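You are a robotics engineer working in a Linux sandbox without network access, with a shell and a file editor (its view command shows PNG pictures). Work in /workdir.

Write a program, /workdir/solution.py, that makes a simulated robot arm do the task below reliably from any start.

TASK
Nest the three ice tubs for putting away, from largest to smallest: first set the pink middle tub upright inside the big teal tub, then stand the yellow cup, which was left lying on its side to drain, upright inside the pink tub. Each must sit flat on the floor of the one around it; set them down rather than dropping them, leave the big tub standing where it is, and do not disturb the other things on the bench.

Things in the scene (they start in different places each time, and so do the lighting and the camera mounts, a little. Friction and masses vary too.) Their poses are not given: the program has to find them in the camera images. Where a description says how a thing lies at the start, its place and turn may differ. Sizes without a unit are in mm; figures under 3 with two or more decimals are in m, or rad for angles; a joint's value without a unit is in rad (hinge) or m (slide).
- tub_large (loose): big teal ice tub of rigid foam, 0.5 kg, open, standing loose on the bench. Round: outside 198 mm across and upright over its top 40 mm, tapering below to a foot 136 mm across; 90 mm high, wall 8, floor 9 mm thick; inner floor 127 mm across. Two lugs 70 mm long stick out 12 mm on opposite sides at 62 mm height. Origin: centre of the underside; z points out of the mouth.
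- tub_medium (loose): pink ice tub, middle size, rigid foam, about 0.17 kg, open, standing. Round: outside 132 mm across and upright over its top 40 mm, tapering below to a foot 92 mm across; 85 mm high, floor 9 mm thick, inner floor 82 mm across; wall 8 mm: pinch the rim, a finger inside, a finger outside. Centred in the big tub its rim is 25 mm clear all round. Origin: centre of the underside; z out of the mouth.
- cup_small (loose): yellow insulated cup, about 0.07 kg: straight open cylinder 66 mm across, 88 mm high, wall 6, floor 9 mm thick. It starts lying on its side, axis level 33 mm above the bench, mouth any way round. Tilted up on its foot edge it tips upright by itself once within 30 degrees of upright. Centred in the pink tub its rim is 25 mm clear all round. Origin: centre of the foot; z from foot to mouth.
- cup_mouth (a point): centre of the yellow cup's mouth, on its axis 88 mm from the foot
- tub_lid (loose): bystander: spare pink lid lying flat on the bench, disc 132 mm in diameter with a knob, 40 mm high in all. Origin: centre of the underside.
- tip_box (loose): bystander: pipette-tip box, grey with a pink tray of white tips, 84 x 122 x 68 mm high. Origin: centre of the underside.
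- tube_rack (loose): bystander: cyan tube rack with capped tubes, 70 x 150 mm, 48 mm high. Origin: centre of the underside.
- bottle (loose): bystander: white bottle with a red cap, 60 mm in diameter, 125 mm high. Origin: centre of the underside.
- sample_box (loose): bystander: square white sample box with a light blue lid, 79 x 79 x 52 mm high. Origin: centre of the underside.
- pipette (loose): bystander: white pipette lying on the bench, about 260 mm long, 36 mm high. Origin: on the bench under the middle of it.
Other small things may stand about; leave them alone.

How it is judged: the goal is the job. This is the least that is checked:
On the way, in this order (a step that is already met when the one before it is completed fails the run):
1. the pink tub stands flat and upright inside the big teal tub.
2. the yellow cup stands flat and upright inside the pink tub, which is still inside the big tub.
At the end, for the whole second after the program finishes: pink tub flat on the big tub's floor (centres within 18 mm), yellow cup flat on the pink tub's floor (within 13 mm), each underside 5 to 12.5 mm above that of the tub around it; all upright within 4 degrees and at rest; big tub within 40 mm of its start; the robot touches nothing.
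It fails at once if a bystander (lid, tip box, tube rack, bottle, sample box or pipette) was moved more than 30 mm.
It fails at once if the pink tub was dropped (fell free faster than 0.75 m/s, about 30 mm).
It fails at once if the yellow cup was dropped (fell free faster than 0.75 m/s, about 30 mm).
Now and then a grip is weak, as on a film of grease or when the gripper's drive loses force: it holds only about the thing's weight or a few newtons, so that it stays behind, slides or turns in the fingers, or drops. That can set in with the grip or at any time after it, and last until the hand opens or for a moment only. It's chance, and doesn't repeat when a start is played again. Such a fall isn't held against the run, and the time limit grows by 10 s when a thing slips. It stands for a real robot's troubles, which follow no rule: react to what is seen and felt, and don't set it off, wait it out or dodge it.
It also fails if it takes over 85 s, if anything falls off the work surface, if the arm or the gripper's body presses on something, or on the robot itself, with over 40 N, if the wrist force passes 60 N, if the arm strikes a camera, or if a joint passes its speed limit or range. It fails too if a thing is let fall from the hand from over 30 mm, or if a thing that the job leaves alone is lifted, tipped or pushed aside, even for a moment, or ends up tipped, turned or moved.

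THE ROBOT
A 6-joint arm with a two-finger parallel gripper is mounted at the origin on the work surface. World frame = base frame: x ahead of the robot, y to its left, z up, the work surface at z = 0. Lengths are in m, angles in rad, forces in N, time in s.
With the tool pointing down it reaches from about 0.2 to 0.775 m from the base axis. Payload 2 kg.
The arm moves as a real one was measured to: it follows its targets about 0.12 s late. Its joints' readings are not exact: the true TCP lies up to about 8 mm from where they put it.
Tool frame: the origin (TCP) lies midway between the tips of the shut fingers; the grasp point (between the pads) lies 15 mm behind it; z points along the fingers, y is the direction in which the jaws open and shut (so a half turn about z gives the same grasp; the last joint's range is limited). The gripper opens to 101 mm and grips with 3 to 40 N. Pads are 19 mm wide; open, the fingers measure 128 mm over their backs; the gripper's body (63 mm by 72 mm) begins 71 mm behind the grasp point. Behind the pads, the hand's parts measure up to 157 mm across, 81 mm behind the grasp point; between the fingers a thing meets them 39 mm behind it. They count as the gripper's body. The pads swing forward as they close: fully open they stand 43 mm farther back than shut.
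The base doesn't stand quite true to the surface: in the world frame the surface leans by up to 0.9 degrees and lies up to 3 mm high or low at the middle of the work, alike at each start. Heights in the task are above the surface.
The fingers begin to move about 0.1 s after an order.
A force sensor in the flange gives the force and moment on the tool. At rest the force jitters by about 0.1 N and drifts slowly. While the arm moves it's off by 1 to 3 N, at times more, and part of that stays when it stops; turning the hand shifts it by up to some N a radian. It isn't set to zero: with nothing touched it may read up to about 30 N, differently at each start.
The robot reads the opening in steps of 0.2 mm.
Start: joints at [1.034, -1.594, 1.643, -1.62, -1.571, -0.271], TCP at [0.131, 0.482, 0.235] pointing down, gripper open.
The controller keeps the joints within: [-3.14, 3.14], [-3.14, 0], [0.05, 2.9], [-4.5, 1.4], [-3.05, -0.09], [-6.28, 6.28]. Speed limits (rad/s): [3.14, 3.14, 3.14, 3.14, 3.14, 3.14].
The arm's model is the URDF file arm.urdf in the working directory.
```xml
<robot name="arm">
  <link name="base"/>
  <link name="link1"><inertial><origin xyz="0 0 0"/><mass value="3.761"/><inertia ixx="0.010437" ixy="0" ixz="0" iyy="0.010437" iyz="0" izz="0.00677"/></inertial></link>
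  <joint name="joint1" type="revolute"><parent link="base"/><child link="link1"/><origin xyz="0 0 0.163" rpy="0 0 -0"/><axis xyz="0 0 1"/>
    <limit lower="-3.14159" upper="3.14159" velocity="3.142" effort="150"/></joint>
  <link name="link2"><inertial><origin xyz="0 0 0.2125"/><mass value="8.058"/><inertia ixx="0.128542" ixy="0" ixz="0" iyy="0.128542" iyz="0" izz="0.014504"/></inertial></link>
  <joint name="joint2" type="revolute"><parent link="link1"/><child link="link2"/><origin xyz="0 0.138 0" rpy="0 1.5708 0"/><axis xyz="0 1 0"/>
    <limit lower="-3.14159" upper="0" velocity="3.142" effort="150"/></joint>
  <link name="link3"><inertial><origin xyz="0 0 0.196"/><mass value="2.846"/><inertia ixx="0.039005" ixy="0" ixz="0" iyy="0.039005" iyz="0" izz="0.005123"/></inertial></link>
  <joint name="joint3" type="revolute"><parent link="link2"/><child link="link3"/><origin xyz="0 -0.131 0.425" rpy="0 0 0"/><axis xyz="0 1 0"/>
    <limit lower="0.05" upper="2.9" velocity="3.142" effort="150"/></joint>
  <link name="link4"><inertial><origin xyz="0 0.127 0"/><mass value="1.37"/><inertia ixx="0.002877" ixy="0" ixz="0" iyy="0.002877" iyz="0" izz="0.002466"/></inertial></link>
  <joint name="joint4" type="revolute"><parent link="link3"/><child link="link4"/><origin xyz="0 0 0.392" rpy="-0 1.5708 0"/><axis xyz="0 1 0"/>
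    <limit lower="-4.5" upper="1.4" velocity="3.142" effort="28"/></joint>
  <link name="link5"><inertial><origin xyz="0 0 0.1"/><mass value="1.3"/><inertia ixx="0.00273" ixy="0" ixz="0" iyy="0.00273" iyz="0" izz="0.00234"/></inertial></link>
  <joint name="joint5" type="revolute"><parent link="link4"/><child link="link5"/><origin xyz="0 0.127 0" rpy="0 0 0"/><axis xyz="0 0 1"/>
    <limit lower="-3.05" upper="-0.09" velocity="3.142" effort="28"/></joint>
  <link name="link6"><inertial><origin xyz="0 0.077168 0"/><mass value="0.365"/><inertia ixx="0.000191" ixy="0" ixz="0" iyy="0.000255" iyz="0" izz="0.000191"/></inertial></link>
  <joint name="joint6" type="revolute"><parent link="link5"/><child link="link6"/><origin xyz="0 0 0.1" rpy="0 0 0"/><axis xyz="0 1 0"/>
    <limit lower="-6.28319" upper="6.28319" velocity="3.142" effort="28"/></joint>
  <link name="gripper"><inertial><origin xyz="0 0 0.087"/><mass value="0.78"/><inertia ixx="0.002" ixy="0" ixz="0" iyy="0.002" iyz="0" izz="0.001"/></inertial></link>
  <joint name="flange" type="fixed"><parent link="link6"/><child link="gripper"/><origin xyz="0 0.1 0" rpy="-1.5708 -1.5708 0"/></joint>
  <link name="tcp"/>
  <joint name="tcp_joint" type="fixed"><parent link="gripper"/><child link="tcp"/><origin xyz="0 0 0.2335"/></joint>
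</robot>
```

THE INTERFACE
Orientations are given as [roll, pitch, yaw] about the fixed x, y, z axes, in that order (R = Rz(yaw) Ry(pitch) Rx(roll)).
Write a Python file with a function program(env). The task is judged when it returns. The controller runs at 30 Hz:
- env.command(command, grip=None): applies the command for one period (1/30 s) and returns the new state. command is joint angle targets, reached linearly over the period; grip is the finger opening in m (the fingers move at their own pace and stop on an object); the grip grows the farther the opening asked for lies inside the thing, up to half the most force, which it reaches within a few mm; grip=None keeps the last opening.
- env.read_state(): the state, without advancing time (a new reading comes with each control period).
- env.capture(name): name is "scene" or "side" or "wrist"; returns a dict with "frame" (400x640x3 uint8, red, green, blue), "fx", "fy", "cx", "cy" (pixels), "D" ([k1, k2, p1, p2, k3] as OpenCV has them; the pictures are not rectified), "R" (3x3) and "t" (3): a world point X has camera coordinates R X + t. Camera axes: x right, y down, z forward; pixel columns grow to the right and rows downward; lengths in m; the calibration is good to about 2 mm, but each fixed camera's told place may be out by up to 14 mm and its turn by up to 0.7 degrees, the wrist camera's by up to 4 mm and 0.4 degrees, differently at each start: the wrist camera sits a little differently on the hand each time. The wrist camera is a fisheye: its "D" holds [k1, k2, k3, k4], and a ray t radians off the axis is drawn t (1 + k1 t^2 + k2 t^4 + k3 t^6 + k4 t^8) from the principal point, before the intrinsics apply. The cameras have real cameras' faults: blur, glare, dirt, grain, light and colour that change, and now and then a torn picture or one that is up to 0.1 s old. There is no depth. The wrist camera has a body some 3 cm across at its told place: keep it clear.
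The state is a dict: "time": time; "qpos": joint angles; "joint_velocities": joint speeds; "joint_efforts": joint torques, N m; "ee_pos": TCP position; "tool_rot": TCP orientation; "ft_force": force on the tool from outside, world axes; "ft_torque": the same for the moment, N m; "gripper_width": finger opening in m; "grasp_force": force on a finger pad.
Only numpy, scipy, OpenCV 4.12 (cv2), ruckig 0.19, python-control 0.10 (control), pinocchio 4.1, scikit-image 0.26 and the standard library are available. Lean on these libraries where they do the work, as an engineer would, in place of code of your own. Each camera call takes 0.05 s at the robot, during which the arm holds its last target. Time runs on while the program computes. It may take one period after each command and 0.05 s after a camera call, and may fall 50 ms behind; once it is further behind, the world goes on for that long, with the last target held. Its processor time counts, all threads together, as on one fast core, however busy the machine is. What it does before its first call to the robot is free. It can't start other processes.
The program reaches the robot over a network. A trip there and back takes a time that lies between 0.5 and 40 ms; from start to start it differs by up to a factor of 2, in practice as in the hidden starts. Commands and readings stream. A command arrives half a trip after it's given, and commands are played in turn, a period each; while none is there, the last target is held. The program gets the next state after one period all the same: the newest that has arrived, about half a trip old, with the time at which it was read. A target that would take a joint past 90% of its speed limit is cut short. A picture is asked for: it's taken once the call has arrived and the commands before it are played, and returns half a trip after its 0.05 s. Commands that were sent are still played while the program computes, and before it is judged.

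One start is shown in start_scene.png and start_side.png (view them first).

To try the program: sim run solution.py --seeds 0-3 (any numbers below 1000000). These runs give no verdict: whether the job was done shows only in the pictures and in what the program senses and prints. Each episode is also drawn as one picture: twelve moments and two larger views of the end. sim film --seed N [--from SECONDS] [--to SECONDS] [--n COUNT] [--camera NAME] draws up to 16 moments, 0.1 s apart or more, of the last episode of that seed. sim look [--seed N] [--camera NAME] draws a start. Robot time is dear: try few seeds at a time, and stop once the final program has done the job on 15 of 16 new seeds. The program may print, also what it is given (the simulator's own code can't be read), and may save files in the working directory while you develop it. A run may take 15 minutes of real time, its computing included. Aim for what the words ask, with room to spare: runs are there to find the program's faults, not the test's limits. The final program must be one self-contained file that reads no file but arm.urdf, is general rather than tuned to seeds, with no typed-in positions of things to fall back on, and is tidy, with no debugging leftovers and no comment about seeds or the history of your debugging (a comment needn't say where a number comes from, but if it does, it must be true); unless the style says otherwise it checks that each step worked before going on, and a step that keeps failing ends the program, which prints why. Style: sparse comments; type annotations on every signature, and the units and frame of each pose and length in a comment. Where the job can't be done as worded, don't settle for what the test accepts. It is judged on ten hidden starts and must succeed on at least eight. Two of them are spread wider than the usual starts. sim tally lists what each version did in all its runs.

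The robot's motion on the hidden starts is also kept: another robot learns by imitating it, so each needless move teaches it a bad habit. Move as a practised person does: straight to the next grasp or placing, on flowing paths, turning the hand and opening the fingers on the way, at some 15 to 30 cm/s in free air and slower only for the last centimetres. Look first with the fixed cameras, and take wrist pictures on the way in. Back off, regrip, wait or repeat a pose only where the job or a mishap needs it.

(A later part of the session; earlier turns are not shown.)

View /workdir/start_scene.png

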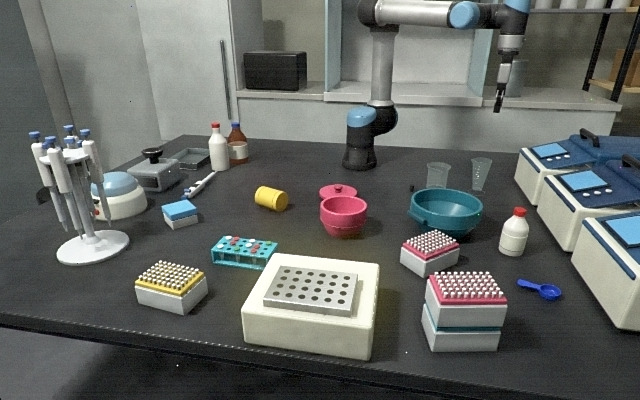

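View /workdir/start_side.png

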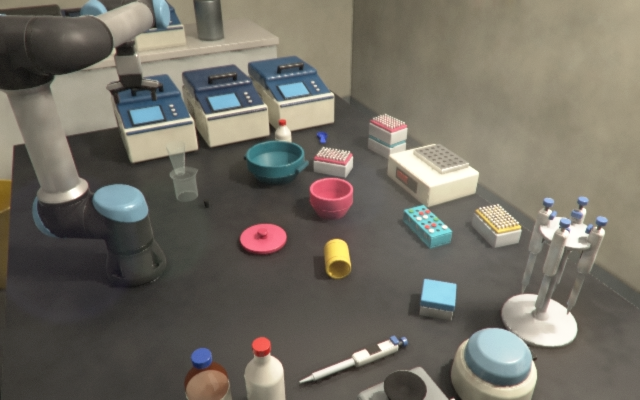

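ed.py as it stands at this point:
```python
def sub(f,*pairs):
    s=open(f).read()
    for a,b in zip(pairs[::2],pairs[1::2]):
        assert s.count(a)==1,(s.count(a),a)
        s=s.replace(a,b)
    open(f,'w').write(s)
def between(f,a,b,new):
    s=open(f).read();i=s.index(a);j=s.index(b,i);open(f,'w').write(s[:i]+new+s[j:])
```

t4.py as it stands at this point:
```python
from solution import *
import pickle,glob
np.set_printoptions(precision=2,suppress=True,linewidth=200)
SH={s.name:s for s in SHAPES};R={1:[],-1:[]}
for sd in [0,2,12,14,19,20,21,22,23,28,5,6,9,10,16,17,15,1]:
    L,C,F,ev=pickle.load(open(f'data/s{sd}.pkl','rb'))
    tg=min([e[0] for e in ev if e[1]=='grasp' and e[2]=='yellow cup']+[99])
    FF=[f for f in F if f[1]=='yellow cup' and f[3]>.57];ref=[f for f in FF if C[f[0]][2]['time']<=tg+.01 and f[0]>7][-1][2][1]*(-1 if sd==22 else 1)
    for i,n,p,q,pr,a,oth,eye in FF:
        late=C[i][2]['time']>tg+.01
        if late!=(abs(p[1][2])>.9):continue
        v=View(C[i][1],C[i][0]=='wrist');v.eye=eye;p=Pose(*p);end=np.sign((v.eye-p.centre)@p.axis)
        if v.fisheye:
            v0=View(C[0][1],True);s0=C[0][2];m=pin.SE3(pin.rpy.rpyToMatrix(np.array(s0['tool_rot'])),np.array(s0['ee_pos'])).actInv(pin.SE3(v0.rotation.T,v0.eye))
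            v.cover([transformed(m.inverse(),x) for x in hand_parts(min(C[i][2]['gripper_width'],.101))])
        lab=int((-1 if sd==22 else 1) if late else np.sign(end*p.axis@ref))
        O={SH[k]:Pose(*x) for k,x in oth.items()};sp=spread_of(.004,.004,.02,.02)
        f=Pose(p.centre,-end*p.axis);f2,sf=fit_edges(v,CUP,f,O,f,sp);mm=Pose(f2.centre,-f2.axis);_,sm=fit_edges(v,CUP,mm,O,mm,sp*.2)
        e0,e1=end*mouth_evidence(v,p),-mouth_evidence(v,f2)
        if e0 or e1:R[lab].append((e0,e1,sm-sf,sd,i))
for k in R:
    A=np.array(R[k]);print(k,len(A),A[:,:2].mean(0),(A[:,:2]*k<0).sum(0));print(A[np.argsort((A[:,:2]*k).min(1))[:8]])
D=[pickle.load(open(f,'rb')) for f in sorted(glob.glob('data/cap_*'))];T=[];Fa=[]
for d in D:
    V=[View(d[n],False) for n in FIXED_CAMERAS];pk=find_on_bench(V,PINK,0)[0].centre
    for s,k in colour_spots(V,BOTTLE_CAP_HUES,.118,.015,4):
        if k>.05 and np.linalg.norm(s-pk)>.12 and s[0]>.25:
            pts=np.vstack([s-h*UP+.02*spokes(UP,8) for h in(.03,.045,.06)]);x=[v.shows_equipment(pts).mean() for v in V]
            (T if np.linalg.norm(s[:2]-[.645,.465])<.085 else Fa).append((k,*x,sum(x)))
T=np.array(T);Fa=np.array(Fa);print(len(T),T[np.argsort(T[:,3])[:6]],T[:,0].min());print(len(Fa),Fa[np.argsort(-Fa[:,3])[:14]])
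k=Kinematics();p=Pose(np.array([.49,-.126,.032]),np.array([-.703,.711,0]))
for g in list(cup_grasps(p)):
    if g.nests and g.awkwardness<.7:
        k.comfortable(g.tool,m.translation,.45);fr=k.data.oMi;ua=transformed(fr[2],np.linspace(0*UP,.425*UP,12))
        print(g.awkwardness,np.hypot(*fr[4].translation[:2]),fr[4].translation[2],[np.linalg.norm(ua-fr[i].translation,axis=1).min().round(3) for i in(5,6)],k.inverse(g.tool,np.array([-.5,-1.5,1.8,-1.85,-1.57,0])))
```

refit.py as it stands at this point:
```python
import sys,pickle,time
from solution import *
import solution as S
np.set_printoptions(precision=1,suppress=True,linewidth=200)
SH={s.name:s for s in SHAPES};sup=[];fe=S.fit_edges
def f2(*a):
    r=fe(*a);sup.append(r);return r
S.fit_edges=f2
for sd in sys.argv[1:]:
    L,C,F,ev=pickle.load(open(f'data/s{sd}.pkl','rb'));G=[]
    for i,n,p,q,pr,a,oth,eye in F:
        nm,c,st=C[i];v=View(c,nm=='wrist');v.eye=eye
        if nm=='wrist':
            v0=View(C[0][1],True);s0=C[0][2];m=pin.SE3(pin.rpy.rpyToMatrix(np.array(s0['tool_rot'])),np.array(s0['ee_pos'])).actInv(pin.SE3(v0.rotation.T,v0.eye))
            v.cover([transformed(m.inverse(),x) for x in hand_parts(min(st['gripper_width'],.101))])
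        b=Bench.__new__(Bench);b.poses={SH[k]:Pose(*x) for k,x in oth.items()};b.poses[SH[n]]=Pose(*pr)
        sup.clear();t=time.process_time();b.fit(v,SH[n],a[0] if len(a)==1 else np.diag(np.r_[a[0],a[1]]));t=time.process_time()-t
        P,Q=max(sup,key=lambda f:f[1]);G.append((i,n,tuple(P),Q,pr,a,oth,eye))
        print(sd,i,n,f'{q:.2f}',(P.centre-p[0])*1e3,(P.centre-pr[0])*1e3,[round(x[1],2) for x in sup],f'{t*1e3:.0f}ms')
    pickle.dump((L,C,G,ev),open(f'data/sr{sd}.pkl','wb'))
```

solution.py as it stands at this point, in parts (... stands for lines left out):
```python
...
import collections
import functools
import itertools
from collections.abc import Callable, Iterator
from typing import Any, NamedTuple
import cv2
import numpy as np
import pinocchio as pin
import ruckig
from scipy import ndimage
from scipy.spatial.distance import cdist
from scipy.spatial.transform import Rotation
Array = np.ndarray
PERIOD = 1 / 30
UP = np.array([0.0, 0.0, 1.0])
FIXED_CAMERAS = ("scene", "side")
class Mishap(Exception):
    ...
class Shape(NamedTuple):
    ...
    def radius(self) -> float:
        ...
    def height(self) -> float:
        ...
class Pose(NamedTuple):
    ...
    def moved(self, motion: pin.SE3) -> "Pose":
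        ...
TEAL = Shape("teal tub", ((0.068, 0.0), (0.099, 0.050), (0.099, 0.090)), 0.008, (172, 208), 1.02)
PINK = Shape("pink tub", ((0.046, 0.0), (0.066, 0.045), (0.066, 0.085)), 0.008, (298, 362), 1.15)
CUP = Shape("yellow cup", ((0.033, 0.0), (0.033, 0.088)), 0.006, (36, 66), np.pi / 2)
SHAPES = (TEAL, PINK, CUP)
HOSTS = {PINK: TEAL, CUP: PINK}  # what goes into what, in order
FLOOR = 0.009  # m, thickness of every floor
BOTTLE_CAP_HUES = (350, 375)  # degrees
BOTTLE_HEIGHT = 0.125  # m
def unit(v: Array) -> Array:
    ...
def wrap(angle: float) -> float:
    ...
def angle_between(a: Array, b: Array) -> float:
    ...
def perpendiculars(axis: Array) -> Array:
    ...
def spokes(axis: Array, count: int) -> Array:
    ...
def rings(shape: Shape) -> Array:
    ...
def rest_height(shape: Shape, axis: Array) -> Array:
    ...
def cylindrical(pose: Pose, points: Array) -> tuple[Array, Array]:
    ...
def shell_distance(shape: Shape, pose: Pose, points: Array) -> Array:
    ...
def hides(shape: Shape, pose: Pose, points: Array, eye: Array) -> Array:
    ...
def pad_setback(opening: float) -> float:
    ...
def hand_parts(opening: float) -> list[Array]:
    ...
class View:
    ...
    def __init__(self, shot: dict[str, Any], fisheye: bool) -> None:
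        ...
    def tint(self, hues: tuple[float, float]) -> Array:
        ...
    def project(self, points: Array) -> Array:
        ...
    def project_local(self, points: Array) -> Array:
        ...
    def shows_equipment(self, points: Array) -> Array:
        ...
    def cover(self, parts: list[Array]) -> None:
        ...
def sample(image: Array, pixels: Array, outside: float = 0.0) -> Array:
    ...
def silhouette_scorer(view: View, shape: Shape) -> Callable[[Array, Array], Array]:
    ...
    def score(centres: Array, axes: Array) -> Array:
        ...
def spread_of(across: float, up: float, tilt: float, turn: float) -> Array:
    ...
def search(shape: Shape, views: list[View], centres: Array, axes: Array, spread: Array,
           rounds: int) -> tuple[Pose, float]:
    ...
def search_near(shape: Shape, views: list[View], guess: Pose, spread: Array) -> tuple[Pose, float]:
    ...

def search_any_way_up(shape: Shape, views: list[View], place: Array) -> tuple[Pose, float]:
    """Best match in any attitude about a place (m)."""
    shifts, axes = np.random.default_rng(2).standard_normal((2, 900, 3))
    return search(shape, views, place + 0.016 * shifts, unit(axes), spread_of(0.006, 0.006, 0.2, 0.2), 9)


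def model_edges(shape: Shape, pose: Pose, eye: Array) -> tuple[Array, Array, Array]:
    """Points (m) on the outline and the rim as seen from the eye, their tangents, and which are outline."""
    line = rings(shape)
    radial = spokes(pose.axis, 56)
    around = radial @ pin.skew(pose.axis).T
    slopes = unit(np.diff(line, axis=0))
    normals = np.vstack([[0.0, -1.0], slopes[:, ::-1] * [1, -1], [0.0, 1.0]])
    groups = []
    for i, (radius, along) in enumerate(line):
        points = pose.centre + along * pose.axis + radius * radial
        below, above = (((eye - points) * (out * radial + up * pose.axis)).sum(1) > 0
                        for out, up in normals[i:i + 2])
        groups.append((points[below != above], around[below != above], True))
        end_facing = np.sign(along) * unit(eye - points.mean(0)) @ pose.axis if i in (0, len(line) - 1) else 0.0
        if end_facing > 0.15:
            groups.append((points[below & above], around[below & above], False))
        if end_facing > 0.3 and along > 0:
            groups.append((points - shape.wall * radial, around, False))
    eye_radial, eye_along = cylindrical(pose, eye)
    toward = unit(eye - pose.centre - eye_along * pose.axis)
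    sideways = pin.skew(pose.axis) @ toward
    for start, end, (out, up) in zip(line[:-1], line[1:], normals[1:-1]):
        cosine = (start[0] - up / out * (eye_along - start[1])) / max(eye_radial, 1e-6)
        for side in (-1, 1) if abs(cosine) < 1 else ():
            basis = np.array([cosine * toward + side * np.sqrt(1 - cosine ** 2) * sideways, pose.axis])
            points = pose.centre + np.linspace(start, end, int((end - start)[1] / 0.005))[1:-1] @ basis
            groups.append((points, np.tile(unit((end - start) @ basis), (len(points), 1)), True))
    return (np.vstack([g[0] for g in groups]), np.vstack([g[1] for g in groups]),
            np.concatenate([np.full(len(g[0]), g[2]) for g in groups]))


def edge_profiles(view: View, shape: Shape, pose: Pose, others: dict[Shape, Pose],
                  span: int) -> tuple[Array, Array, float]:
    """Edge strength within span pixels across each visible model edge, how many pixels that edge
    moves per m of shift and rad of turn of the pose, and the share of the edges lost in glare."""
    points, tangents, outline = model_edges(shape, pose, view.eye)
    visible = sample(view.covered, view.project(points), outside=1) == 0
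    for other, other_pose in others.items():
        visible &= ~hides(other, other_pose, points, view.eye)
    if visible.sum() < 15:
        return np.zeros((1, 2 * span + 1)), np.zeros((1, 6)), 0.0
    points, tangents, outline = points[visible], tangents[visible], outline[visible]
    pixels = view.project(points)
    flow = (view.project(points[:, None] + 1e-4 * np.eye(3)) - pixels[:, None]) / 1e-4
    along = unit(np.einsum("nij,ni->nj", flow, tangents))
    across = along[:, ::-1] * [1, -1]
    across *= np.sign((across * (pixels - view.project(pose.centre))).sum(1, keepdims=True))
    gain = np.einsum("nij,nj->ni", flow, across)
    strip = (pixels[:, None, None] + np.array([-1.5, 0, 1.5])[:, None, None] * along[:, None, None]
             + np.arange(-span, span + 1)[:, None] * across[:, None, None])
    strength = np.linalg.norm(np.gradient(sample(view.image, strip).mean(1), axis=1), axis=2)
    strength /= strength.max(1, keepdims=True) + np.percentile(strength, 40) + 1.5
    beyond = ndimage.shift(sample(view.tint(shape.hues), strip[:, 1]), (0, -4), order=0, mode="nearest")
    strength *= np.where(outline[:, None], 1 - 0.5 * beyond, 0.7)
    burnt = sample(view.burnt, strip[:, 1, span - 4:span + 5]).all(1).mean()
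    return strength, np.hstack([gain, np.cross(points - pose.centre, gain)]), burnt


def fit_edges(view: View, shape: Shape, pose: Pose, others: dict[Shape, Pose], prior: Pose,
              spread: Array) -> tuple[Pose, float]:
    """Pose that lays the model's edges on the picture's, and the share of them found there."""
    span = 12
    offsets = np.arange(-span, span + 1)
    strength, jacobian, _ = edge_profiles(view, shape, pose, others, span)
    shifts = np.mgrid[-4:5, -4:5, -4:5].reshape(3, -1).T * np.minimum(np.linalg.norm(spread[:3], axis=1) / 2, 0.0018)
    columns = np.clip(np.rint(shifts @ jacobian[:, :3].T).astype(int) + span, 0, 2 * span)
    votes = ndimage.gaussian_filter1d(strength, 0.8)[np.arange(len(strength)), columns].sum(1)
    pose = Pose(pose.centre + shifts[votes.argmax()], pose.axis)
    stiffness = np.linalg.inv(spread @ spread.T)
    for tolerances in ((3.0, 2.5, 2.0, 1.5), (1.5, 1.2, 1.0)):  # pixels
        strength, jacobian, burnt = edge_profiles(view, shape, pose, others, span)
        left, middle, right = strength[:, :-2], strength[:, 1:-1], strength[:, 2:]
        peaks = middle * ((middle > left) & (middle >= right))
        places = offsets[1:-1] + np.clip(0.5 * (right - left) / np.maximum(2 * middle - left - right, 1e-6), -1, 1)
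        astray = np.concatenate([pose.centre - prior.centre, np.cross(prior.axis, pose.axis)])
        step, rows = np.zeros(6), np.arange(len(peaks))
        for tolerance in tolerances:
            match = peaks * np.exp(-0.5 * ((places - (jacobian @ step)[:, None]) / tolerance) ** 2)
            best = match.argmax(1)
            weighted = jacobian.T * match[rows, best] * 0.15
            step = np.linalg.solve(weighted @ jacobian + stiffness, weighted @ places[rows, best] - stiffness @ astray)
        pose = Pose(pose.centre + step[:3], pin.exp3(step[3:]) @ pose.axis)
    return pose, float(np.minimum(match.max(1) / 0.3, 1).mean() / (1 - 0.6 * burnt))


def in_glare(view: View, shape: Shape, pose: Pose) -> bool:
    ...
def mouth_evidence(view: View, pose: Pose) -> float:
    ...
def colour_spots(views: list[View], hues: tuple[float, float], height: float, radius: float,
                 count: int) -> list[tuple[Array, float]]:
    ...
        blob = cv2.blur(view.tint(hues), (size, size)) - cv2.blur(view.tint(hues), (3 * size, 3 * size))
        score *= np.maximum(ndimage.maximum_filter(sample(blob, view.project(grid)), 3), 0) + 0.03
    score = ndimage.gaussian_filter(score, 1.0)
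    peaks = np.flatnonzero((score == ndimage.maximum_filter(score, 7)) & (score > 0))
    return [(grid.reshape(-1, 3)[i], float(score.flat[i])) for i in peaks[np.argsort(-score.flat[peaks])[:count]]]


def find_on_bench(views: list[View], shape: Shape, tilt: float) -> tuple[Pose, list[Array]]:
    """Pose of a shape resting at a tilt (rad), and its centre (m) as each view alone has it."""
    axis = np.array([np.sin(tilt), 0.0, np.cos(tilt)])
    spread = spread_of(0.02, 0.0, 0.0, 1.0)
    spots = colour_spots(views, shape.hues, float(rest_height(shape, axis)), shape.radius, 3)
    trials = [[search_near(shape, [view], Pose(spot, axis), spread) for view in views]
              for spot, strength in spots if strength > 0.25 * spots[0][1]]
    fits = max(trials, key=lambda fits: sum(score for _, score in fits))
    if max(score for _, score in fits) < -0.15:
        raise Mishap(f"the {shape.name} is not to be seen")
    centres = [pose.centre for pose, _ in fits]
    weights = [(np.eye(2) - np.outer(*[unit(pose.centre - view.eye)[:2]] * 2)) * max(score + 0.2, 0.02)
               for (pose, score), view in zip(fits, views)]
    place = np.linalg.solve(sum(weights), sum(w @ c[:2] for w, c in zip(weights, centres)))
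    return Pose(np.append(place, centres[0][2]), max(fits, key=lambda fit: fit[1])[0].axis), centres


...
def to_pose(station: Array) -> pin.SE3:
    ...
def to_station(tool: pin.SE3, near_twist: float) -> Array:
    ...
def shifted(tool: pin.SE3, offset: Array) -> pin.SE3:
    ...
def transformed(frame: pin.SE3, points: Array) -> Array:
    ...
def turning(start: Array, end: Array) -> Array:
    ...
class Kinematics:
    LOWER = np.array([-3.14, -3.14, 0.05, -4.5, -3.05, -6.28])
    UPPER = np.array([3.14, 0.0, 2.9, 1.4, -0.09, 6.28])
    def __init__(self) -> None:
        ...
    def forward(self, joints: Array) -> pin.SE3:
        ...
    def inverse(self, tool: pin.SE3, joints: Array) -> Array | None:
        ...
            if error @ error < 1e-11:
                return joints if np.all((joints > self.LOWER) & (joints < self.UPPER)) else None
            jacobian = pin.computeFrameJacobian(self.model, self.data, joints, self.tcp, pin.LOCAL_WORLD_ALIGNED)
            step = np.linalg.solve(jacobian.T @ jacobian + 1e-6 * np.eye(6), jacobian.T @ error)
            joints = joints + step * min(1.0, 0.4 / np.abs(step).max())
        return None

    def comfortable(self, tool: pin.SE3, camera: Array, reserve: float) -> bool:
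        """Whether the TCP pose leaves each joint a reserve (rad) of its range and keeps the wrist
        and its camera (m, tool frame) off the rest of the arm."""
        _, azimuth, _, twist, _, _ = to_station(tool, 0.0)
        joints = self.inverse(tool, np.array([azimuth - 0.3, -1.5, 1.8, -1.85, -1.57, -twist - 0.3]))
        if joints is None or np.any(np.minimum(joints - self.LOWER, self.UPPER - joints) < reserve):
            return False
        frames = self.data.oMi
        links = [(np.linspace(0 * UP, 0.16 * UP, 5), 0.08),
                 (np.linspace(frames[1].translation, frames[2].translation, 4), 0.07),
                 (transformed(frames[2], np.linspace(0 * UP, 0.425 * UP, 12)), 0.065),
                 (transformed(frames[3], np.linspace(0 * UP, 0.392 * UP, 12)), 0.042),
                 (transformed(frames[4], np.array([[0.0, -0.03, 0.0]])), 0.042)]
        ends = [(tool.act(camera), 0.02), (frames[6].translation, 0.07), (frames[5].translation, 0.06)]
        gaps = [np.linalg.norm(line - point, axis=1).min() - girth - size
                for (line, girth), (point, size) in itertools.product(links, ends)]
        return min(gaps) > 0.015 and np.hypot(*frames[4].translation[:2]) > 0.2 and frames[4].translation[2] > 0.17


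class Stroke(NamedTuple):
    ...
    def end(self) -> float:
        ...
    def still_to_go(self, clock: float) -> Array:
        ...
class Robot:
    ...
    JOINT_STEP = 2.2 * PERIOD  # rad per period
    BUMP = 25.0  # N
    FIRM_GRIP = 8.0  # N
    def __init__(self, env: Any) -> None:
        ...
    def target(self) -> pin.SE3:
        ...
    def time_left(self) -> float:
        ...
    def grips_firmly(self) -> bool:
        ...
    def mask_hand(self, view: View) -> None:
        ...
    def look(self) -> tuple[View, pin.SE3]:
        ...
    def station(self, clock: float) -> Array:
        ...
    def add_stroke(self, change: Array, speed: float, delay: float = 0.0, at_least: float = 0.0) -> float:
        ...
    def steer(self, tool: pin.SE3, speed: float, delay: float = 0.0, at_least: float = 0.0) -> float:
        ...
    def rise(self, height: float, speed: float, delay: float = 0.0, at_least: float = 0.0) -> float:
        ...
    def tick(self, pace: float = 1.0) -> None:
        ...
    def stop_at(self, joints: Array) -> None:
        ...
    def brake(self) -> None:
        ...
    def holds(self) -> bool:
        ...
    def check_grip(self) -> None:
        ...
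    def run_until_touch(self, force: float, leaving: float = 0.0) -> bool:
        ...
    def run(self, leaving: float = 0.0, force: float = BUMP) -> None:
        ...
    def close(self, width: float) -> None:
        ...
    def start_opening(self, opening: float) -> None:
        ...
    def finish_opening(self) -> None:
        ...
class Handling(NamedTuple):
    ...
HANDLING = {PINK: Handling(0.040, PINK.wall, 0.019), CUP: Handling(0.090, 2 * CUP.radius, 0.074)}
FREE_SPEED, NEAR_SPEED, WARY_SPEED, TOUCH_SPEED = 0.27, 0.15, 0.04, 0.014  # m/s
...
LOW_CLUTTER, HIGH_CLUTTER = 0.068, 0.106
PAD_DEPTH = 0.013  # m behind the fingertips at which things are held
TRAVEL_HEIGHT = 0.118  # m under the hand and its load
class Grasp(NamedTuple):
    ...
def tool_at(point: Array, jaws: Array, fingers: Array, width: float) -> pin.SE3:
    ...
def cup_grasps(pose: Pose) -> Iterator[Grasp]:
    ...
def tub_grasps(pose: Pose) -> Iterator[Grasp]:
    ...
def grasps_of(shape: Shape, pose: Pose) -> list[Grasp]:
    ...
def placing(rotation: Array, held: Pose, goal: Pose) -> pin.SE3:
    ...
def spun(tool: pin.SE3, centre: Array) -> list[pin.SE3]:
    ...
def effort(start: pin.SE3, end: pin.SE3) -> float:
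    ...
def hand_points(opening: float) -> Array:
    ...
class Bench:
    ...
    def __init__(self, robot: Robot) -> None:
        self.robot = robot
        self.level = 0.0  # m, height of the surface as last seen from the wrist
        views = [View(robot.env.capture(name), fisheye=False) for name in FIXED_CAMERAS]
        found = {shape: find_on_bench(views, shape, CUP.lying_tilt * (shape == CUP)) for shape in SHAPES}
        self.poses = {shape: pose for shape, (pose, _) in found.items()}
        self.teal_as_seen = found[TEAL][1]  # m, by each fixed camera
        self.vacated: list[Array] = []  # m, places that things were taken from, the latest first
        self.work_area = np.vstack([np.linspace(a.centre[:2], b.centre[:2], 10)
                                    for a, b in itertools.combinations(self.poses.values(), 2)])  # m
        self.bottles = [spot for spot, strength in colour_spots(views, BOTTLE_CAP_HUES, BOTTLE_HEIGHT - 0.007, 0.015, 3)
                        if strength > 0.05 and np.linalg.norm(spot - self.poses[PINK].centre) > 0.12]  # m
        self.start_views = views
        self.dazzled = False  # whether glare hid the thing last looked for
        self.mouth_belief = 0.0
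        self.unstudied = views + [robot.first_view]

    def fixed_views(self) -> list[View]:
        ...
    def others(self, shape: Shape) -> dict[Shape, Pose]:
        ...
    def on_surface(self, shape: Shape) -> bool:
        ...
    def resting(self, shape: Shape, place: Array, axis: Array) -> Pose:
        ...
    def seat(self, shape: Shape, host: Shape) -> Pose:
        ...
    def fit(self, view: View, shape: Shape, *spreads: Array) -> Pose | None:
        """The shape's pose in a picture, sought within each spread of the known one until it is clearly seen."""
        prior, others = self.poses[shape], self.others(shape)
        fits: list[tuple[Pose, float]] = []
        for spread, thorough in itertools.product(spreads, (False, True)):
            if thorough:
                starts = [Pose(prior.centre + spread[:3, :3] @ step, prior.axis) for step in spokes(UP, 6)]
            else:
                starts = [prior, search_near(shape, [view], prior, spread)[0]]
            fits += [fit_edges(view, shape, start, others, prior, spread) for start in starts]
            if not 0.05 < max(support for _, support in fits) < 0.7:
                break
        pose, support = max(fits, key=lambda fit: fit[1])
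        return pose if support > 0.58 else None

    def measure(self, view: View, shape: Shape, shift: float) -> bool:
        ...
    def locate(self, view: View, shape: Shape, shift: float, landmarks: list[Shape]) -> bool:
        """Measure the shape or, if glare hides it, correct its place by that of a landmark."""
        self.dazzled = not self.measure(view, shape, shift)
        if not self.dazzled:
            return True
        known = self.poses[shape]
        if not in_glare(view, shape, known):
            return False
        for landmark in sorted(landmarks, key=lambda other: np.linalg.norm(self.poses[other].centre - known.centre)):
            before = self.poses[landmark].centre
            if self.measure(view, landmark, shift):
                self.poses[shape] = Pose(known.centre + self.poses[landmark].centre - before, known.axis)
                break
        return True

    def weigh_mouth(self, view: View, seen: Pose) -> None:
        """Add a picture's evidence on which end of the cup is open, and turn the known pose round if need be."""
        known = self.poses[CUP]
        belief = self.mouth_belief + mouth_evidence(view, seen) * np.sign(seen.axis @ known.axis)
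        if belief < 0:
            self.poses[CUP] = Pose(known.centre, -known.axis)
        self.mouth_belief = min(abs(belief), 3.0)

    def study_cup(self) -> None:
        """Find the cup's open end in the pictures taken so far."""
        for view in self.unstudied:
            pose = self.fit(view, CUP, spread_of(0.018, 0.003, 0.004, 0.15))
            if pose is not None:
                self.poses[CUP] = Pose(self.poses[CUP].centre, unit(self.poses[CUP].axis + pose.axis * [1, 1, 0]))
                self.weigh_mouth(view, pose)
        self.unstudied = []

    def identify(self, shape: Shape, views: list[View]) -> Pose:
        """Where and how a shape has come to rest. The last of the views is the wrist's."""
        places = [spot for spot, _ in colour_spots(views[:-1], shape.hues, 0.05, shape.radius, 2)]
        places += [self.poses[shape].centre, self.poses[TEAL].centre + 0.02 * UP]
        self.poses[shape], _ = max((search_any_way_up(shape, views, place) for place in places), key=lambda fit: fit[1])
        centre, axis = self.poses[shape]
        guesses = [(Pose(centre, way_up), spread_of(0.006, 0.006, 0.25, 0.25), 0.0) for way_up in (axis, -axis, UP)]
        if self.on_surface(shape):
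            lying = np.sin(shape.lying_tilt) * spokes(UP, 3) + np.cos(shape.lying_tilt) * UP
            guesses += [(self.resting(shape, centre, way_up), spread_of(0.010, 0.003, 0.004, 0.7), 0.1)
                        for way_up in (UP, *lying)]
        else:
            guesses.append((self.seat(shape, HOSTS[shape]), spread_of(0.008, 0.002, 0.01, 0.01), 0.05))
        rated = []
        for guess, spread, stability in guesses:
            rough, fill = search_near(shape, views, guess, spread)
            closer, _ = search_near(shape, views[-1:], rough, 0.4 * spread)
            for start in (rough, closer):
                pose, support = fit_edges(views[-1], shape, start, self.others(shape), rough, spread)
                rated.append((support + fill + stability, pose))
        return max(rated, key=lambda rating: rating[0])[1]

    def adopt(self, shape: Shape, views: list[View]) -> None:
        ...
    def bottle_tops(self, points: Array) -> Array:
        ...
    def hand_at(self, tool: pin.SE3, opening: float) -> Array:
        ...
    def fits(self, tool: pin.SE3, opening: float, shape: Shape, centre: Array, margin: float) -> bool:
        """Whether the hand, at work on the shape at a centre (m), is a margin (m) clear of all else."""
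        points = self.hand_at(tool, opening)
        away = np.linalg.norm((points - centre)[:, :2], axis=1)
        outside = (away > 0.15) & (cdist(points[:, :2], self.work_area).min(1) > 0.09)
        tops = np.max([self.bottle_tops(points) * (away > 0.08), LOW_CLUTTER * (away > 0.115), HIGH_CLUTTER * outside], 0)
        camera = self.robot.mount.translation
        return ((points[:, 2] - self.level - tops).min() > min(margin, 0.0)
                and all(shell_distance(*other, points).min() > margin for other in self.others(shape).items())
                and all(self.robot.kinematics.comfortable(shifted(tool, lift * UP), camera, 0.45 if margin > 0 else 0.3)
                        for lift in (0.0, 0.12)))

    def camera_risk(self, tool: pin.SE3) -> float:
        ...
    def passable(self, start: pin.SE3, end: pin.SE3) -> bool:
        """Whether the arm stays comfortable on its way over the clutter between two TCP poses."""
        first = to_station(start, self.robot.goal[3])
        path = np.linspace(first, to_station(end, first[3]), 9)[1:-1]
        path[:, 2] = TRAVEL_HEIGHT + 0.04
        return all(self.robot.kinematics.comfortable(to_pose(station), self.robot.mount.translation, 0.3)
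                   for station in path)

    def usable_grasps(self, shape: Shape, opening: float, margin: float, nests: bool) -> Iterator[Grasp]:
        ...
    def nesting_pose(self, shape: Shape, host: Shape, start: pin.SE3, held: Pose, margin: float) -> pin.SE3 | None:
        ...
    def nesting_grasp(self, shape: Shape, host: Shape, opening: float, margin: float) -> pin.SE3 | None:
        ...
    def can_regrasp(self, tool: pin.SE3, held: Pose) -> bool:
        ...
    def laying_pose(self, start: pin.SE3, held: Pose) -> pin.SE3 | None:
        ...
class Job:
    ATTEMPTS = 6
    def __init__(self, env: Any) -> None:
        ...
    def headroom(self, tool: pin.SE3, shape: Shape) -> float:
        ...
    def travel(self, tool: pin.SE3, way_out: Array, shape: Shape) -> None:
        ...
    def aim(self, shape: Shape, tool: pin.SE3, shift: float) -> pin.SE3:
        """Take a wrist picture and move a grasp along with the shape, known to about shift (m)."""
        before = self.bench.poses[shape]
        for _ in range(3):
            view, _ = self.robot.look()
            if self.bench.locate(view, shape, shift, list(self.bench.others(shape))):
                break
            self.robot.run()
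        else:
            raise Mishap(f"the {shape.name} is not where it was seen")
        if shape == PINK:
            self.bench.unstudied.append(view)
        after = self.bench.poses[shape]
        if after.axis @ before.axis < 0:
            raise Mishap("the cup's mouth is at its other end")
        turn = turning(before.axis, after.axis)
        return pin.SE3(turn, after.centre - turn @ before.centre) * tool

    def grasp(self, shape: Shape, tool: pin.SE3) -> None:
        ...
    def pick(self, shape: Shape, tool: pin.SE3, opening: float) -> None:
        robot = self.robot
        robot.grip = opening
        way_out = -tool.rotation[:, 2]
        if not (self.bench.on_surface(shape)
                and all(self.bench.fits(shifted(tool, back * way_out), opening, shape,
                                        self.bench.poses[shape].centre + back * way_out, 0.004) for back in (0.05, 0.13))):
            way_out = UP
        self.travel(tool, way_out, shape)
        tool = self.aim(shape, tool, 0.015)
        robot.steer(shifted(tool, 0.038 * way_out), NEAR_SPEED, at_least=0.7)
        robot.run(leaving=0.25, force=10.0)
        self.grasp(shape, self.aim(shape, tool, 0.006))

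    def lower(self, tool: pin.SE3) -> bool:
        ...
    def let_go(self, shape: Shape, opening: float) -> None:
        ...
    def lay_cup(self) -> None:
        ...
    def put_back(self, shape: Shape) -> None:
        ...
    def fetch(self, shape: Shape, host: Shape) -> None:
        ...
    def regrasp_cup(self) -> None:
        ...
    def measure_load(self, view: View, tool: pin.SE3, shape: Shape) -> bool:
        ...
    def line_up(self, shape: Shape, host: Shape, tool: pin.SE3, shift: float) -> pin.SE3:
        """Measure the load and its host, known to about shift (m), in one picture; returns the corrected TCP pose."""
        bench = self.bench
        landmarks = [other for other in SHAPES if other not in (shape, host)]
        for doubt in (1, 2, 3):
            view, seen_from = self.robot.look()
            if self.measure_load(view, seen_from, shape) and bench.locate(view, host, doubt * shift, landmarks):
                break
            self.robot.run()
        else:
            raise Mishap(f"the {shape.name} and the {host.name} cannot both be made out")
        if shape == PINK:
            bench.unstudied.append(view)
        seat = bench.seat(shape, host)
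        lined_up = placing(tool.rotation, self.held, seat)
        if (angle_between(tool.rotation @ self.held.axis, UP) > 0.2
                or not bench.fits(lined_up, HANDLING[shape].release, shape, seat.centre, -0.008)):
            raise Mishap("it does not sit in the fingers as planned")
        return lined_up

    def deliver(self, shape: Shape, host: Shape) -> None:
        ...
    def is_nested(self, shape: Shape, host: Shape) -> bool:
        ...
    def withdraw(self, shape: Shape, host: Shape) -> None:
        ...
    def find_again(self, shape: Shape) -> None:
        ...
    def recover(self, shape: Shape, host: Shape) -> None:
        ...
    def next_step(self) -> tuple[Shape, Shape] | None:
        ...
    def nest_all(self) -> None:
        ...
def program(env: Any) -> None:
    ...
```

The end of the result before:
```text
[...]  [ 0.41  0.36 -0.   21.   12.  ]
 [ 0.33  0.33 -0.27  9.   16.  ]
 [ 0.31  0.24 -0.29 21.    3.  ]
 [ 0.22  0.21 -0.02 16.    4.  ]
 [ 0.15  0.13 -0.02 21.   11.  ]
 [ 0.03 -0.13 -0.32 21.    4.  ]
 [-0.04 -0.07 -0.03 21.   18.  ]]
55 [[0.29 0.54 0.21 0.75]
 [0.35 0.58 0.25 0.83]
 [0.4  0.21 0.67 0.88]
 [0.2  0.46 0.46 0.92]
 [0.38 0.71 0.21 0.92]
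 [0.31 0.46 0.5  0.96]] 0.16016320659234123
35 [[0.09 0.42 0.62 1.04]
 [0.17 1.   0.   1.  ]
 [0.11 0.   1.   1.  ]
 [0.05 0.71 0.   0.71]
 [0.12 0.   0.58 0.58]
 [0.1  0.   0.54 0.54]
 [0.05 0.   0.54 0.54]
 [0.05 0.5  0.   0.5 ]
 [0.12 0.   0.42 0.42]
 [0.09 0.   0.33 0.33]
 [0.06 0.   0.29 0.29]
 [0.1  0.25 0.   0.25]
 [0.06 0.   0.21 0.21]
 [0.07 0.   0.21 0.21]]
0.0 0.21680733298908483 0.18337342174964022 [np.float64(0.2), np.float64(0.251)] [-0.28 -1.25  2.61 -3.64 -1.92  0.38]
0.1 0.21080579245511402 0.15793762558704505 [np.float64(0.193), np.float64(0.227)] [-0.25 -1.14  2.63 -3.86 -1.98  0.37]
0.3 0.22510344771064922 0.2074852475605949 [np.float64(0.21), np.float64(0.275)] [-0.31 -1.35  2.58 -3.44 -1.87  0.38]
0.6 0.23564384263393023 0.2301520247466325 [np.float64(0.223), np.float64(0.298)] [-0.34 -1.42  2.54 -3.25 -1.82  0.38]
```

```bash
cd /workdir; python - <<'E' 2>&1
from ed import *
f='src/p1.py'
sub(f,"    strength /= strength.max(1, keepdims=True) + np.percentile(strength, 40) + 1.5\n",
"    grain = np.percentile(strength, 40, axis=1, keepdims=True)\n    strength = np.maximum(strength - grain, 0) / (strength.max(1, keepdims=True) + 1.5)\n",
"-> tuple[Array, Array, float]:","-> tuple[Array, Array, Array]:","and the share of the edges lost in glare","and whether it lies in glare",
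"np.zeros((1, 6)), 0.0","np.zeros((1, 6)), np.zeros(1, bool)",".all(1).mean()\n",".all(1)\n",
"    return pose, float(np.minimum(match.max(1) / 0.3, 1).mean() / (1 - 0.6 * burnt))\n",
"    found = np.minimum(match.max(1) / 0.3, 1)\n    return pose, float(found.sum() / (1 - 0.6 * burnt * (1 - found)).sum())\n")
f='src/p2.py'
sub(f,'''reserve: float) -> bool:
        """Whether the TCP pose leaves each joint a reserve (rad) of its range and keeps the wrist
        and its camera (m, tool frame) off the rest of the arm."""''','''bend: float) -> bool:
        """Whether the TCP pose is well within the joints' ranges, leaves the elbow a bend (rad),
        and keeps the wrist and its camera (m, tool frame) off the rest of the arm."""''',
"if joints is None or np.any(np.minimum(joints - self.LOWER, self.UPPER - joints) < reserve):","if joints is None or joints[2] < bend or np.minimum(joints - self.LOWER, self.UPPER - joints).min() < 0.2:",
"0.45 if margin > 0 else 0.3)","0.5 if margin > 0 else 0.35)","self.robot.mount.translation, 0.3)","self.robot.mount.translation, 0.35)",
'''        self.bottles = [spot for spot, strength in colour_spots(views, BOTTLE_CAP_HUES, BOTTLE_HEIGHT - 0.007, 0.015, 3)
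                        if strength > 0.05 and np.linalg.norm(spot - self.poses[PINK].centre) > 0.12]  # m
''','''        self.bottles = [cap for cap in find_bottle_caps(views) if np.linalg.norm(cap - self.poses[PINK].centre) > 0.12]
''',
"        self.teal_as_seen =","        self.teal_at_start = self.poses[TEAL].centre  # m, by the fixed cameras together\n        self.teal_as_seen =",
'''            fits += [fit_edges(view, shape, start, others, prior, spread) for start in starts]
''','''            for start in starts:
                pose, support = fit_edges(view, shape, start, others, prior, spread)
                surprise = np.sum((pose.centre - prior.centre) ** 2 / (spread[:3] ** 2).sum(1))
                fits.append((pose, support - 0.012 * max(surprise - 3, 0)))
''',"tool = self.aim(shape, tool, 0.015)","tool = self.aim(shape, tool, 0.015 if shape == PINK else 0.009)",
'''        for _ in range(3):
            view, _ = self.robot.look()
            if self.bench.locate(view, shape, shift,''','''        for doubt in (1, 1.5, 2):
            view, _ = self.robot.look()
            if self.bench.locate(view, shape, doubt * shift,''')
between(f,"    def study_cup","    def identify",'''    def study_cup(self) -> None:
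        """Once the teal tub has been seen from close by, use the pictures so far to place the cup and its open end."""
        if not self.unstudied:
            return
        camera_error = self.poses[TEAL].centre - self.teal_at_start  # m
        self.poses[CUP] = self.resting(CUP, self.cup_at_start + camera_error, self.poses[CUP].axis)
        for view in self.unstudied:
            seen = self.fit(view, CUP, spread_of(0.018, 0.003, 0.004, 0.15))
            if seen is not None:
                centre, axis = self.poses[CUP]
                close = np.linalg.norm(seen.centre - view.eye) < 0.6 and not in_glare(view, CUP, seen)
                self.poses[CUP] = self.resting(CUP, (centre + seen.centre) / 2 if close else centre,
                                               unit((axis + seen.axis) * [1, 1, 0]))
                self.weigh_mouth(view, seen)
        self.unstudied = []

''')
sub(f,"        self.teal_at_start = self.poses[TEAL].centre  # m, by the fixed cameras together\n","        self.start_poses = dict(self.poses)\n",
"self.teal_at_start  # m","self.start_poses[TEAL].centre  # m","self.cup_at_start + camera_error","self.start_poses[CUP].centre + camera_error",
"        if shape == PINK:\n            self.bench.unstudied.append(view)\n","",
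"        if shape == PINK:\n            bench.unstudied.append(view)\n","",
"        self.dazzled = not self.measure(","        if self.unstudied:\n            self.unstudied.append(view)\n        self.dazzled = not self.measure(",
"views + [robot.first_view]\n","views + [robot.first_view]  # pictures kept until the cup's turn comes\n")
sub('src/p1.py',"def find_on_bench",'''def find_bottle_caps(views: list[View]) -> list[Array]:
    """Points (m) where something red sits on something pale."""
    body = np.vstack([0.02 * spokes(UP, 8) - drop * UP for drop in (0.03, 0.045, 0.06)])  # m from the cap
    return [spot for spot, strength in colour_spots(views, BOTTLE_CAP_HUES, BOTTLE_HEIGHT - 0.007, 0.015, 4)
            if strength * sum(view.shows_equipment(spot + body).mean() for view in views) > 0.11]


def find_on_bench''')
sub('t4.py',"print(A[np.argsort((A[:,:2]*k).min(1))[:8]])","print(A[np.argsort((A[:,:2]*k).min(1))[:4]],np.sort(A[:,2]))","D=[pickle","raise SystemExit\nD=[pickle")
sub('refit.py',"a[0] if len(a)==1 else np.diag(np.r_[a[0],a[1]])","*a")
E
cat src/p1.py src/p2.py > solution.py; export OMP_NUM_THREADS=1; python t4.py 2>&1;  python refit.py 0 2 12 14 19 20 21 22 23 28 9 6 7 > rf.txt 2>&1; python - <<'E'
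import re
for l in open('/workdir/rf.txt'):
    p=l.split();b=max(map(float,re.findall(r'\d\.\d+',l[l.rindex('['):l.rindex(']')])))
    if (.05<b<.7 or p[0]=='28') and not(p[2]=='yellow' and int(p[1])<8):print(l[:l.rindex('[')],b)
E
```

```text
1 66 [1.13 1.1 ] [7 7]
[[-0.72 -0.67  0.01  2.    9.  ]
 [-0.16 -0.21 -0.02  1.    1.  ]
 [-0.2  -0.18 -0.01 17.    1.  ]
 [-0.15 -0.15 -0.12 17.   51.  ]] [-0.37 -0.24 -0.23 -0.2  -0.18 -0.16 -0.16 -0.16 -0.16 -0.15 -0.15 -0.15 -0.15 -0.15 -0.15 -0.15 -0.14 -0.14 -0.14 -0.14 -0.13 -0.12 -0.12 -0.11 -0.11 -0.1  -0.1  -0.1  -0.07 -0.06 -0.06 -0.06 -0.06
 -0.05 -0.04 -0.03 -0.03 -0.03 -0.03 -0.02 -0.02 -0.02 -0.02 -0.02 -0.02 -0.01 -0.01 -0.01 -0.01 -0.   -0.   -0.   -0.   -0.   -0.   -0.   -0.   -0.   -0.    0.    0.    0.    0.    0.    0.01  0.01]
-1 52 [-0.42 -0.46] [7 6]
[[ 2.    2.   -0.35 22.   12.  ]
 [ 0.41  0.37  0.   21.   12.  ]
 [ 0.33  0.34 -0.28  9.   16.  ]
 [ 0.31  0.24 -0.3  21.    3.  ]] [-0.35 -0.33 -0.3  -0.3  -0.28 -0.26 -0.26 -0.26 -0.23 -0.22 -0.22 -0.21 -0.2  -0.19 -0.18 -0.17 -0.17 -0.15 -0.14 -0.14 -0.13 -0.13 -0.12 -0.12 -0.12 -0.11 -0.1  -0.09 -0.09 -0.09 -0.09 -0.09 -0.08
 -0.07 -0.07 -0.06 -0.05 -0.02 -0.02 -0.02 -0.02 -0.02 -0.   -0.   -0.   -0.   -0.    0.    0.    0.    0.    0.01]
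0 8 yellow cup 0.78 [-2.2 -2.3 -0.1] [ 6.5 -3.8 -0.5]  0.58
0 9 yellow cup 0.69 [ 0.2 -0.  -1.3] [ 0.6 -0.2 -2. ]  0.67
0 13 teal tub 0.67 [ 0.   0.2 -0. ] [3.9 3.8 1.3]  0.64
0 13 pink tub 0.72 [ 0. -0.  0.] [0.5 0.3 0.2]  0.69
2 12 yellow cup 0.72 [-0.  -0.   0.2] [-0.1 -0.4 -0.9]  0.68
14 12 yellow cup 0.72 [0.1 0.2 0.4] [-0.7 -0.7 -3.8]  0.69
19 12 yellow cup 0.72 [-0.1 -0.   0.1] [-0.5  0.4 -0.4]  0.68
21 25 teal tub 0.70 [-0.1  0.  -0. ] [ 2.9  6.  -0.2]  0.66
22 12 yellow cup 0.58 [-0.   0.1  0. ] [-0.7  0.6 -1. ]  0.54
23 19 yellow cup 0.61 [-0.6  0.5  0.4] [-1.   1.2 -2.9]  0.64
28 3 pink tub 0.81 [-0.1  0.1 -0. ] [  3.5 -14.2  -1.8]  0.79
28 4 pink tub 0.91 [ 0.  -0.1  0.1] [-0.1  0.6 -1.8]  0.88
28 5 pink tub 0.88 [-0. -0. -0.] [4.  1.9 0.3]  0.85
28 5 teal tub 0.83 [ 0.  -0.   0.1] [  2.4 -10.4  -2.1]  0.76
28 6 pink tub 0.88 [-0. -0. -0.] [ 0.4 -0.2  0.4]  0.84
28 6 teal tub 0.89 [-0.  -0.1 -0.2] [-0.4  0.2 -3.2]  0.87
28 7 pink tub 0.76 [-0.  0. -0.] [-1.6  0.3 -2. ]  0.72
28 7 teal tub 0.83 [-0.  -0.   0.1] [-0.2  0.6 -2.4]  0.78
28 8 yellow cup 1.27 [-20.6  21.8  -0.4] [ -0.7 -17.1   0.7]  0.61
28 9 yellow cup 0.91 [ 0. -0. -0.] [-27.2  21.1  -6.1]  0.9
28 10 yellow cup 1.04 [ 0. -0.  0.] [-1.5  2.   3. ]  0.95
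28 11 yellow cup 0.99 [-0.1  0.1  0.2] [ 0.7 -1.5 -2.6]  0.97
28 11 pink tub 0.91 [ 0.2 -0.1 -0.1] [-1.9 -2.7 -0.1]  0.88
28 12 yellow cup 0.95 [-0.  0.  0.] [ 0.4 -0.5 -0.3]  0.93
28 12 pink tub 0.82 [-0.1  0.1  0. ] [ 0.9 -0.9  0.2]  0.77
28 13 yellow cup 0.89 [-0.1  0.1  0. ] [0.1 0.3 0. ]  0.85
28 13 teal tub 0.79 [ 0.1 -0.1  0.1] [-0.5 -3.5  1.3]  0.67
28 13 pink tub 0.93 [-0.1  0.  -0. ] [ 0.3 -0.3  0.6]  0.85
9 5 pink tub 0.40 [17.4 -2.5 -6.4] [14.9  0.5 -4.4]  0.26
9 5 pink tub 0.46 [-13.7   3.1  -6.7] [ 13.    6.5 -58.3]  0.41
9 6 pink tub 0.38 [-9.5 -6.   7.6] [ 3.  -3.3 -0. ]  0.26
9 6 pink tub 0.62 [13.8  8.5 -9.2] [ 28.7   2.3 -46.8]  0.52
9 7 pink tub 0.64 [-0.   0.   0.1] [ 0.1  0.4 -0.9]  0.61
9 21 yellow cup 0.59 [-0.  -0.1  0. ] [ 0.1 -0.1 -1.1]  0.54
6 5 pink tub 0.52 [-2.5 -4.4 -2.3] [ 4.7 -0.7 -3.3]  0.41
6 5 pink tub 0.63 [-0.7  0.5 -0. ] [12.1  4.4  2.2]  0.46
6 15 yellow cup 0.83 [-2.1  5.4  0.1] [-3.7  9.7  0.6]  0.68
6 16 yellow cup 0.76 [4.9 1.1 0. ] [  8.8 -12.7  -0.7]  0.46
7 10 yellow cup 0.59 [ 2.3  0.5 17.3] [ 8.  -1.5 -9. ]  0.52
```

```bash
cd /workdir; python - <<'E' 2>&1
from solution import *
import pickle
o=[]
for sd,i in((22,12),(9,21),(23,19),(19,12),(2,12),(14,12)):
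    L,C,F,ev=pickle.load(open(f'data/s{sd}.pkl','rb'));f=[f for f in F if f[0]==i and f[1]=='yellow cup'][0];p=Pose(*f[2]);v=View(C[i][1],True)
    m=p.centre+.044*p.axis;c=v.project(m);k=4
    im=cv2.warpAffine(np.array(C[i][1]['frame'])[:,:,::-1].copy(),np.array([[k,0,220-k*c[0]],[0,k,180-k*c[1]]]),(440,300))
    for r in(.033,.027):
        for u in (v.project(m+r*spokes(p.axis,24))-c)*k+[220,180]:cv2.circle(im,tuple(u.astype(int).tolist()),1,(255,0,0),-1)
    o.append(im)
cv2.imwrite('m.png',np.vstack([np.hstack(o[:3]),np.hstack(o[3:])]))
E
```

View /workdir/m.png

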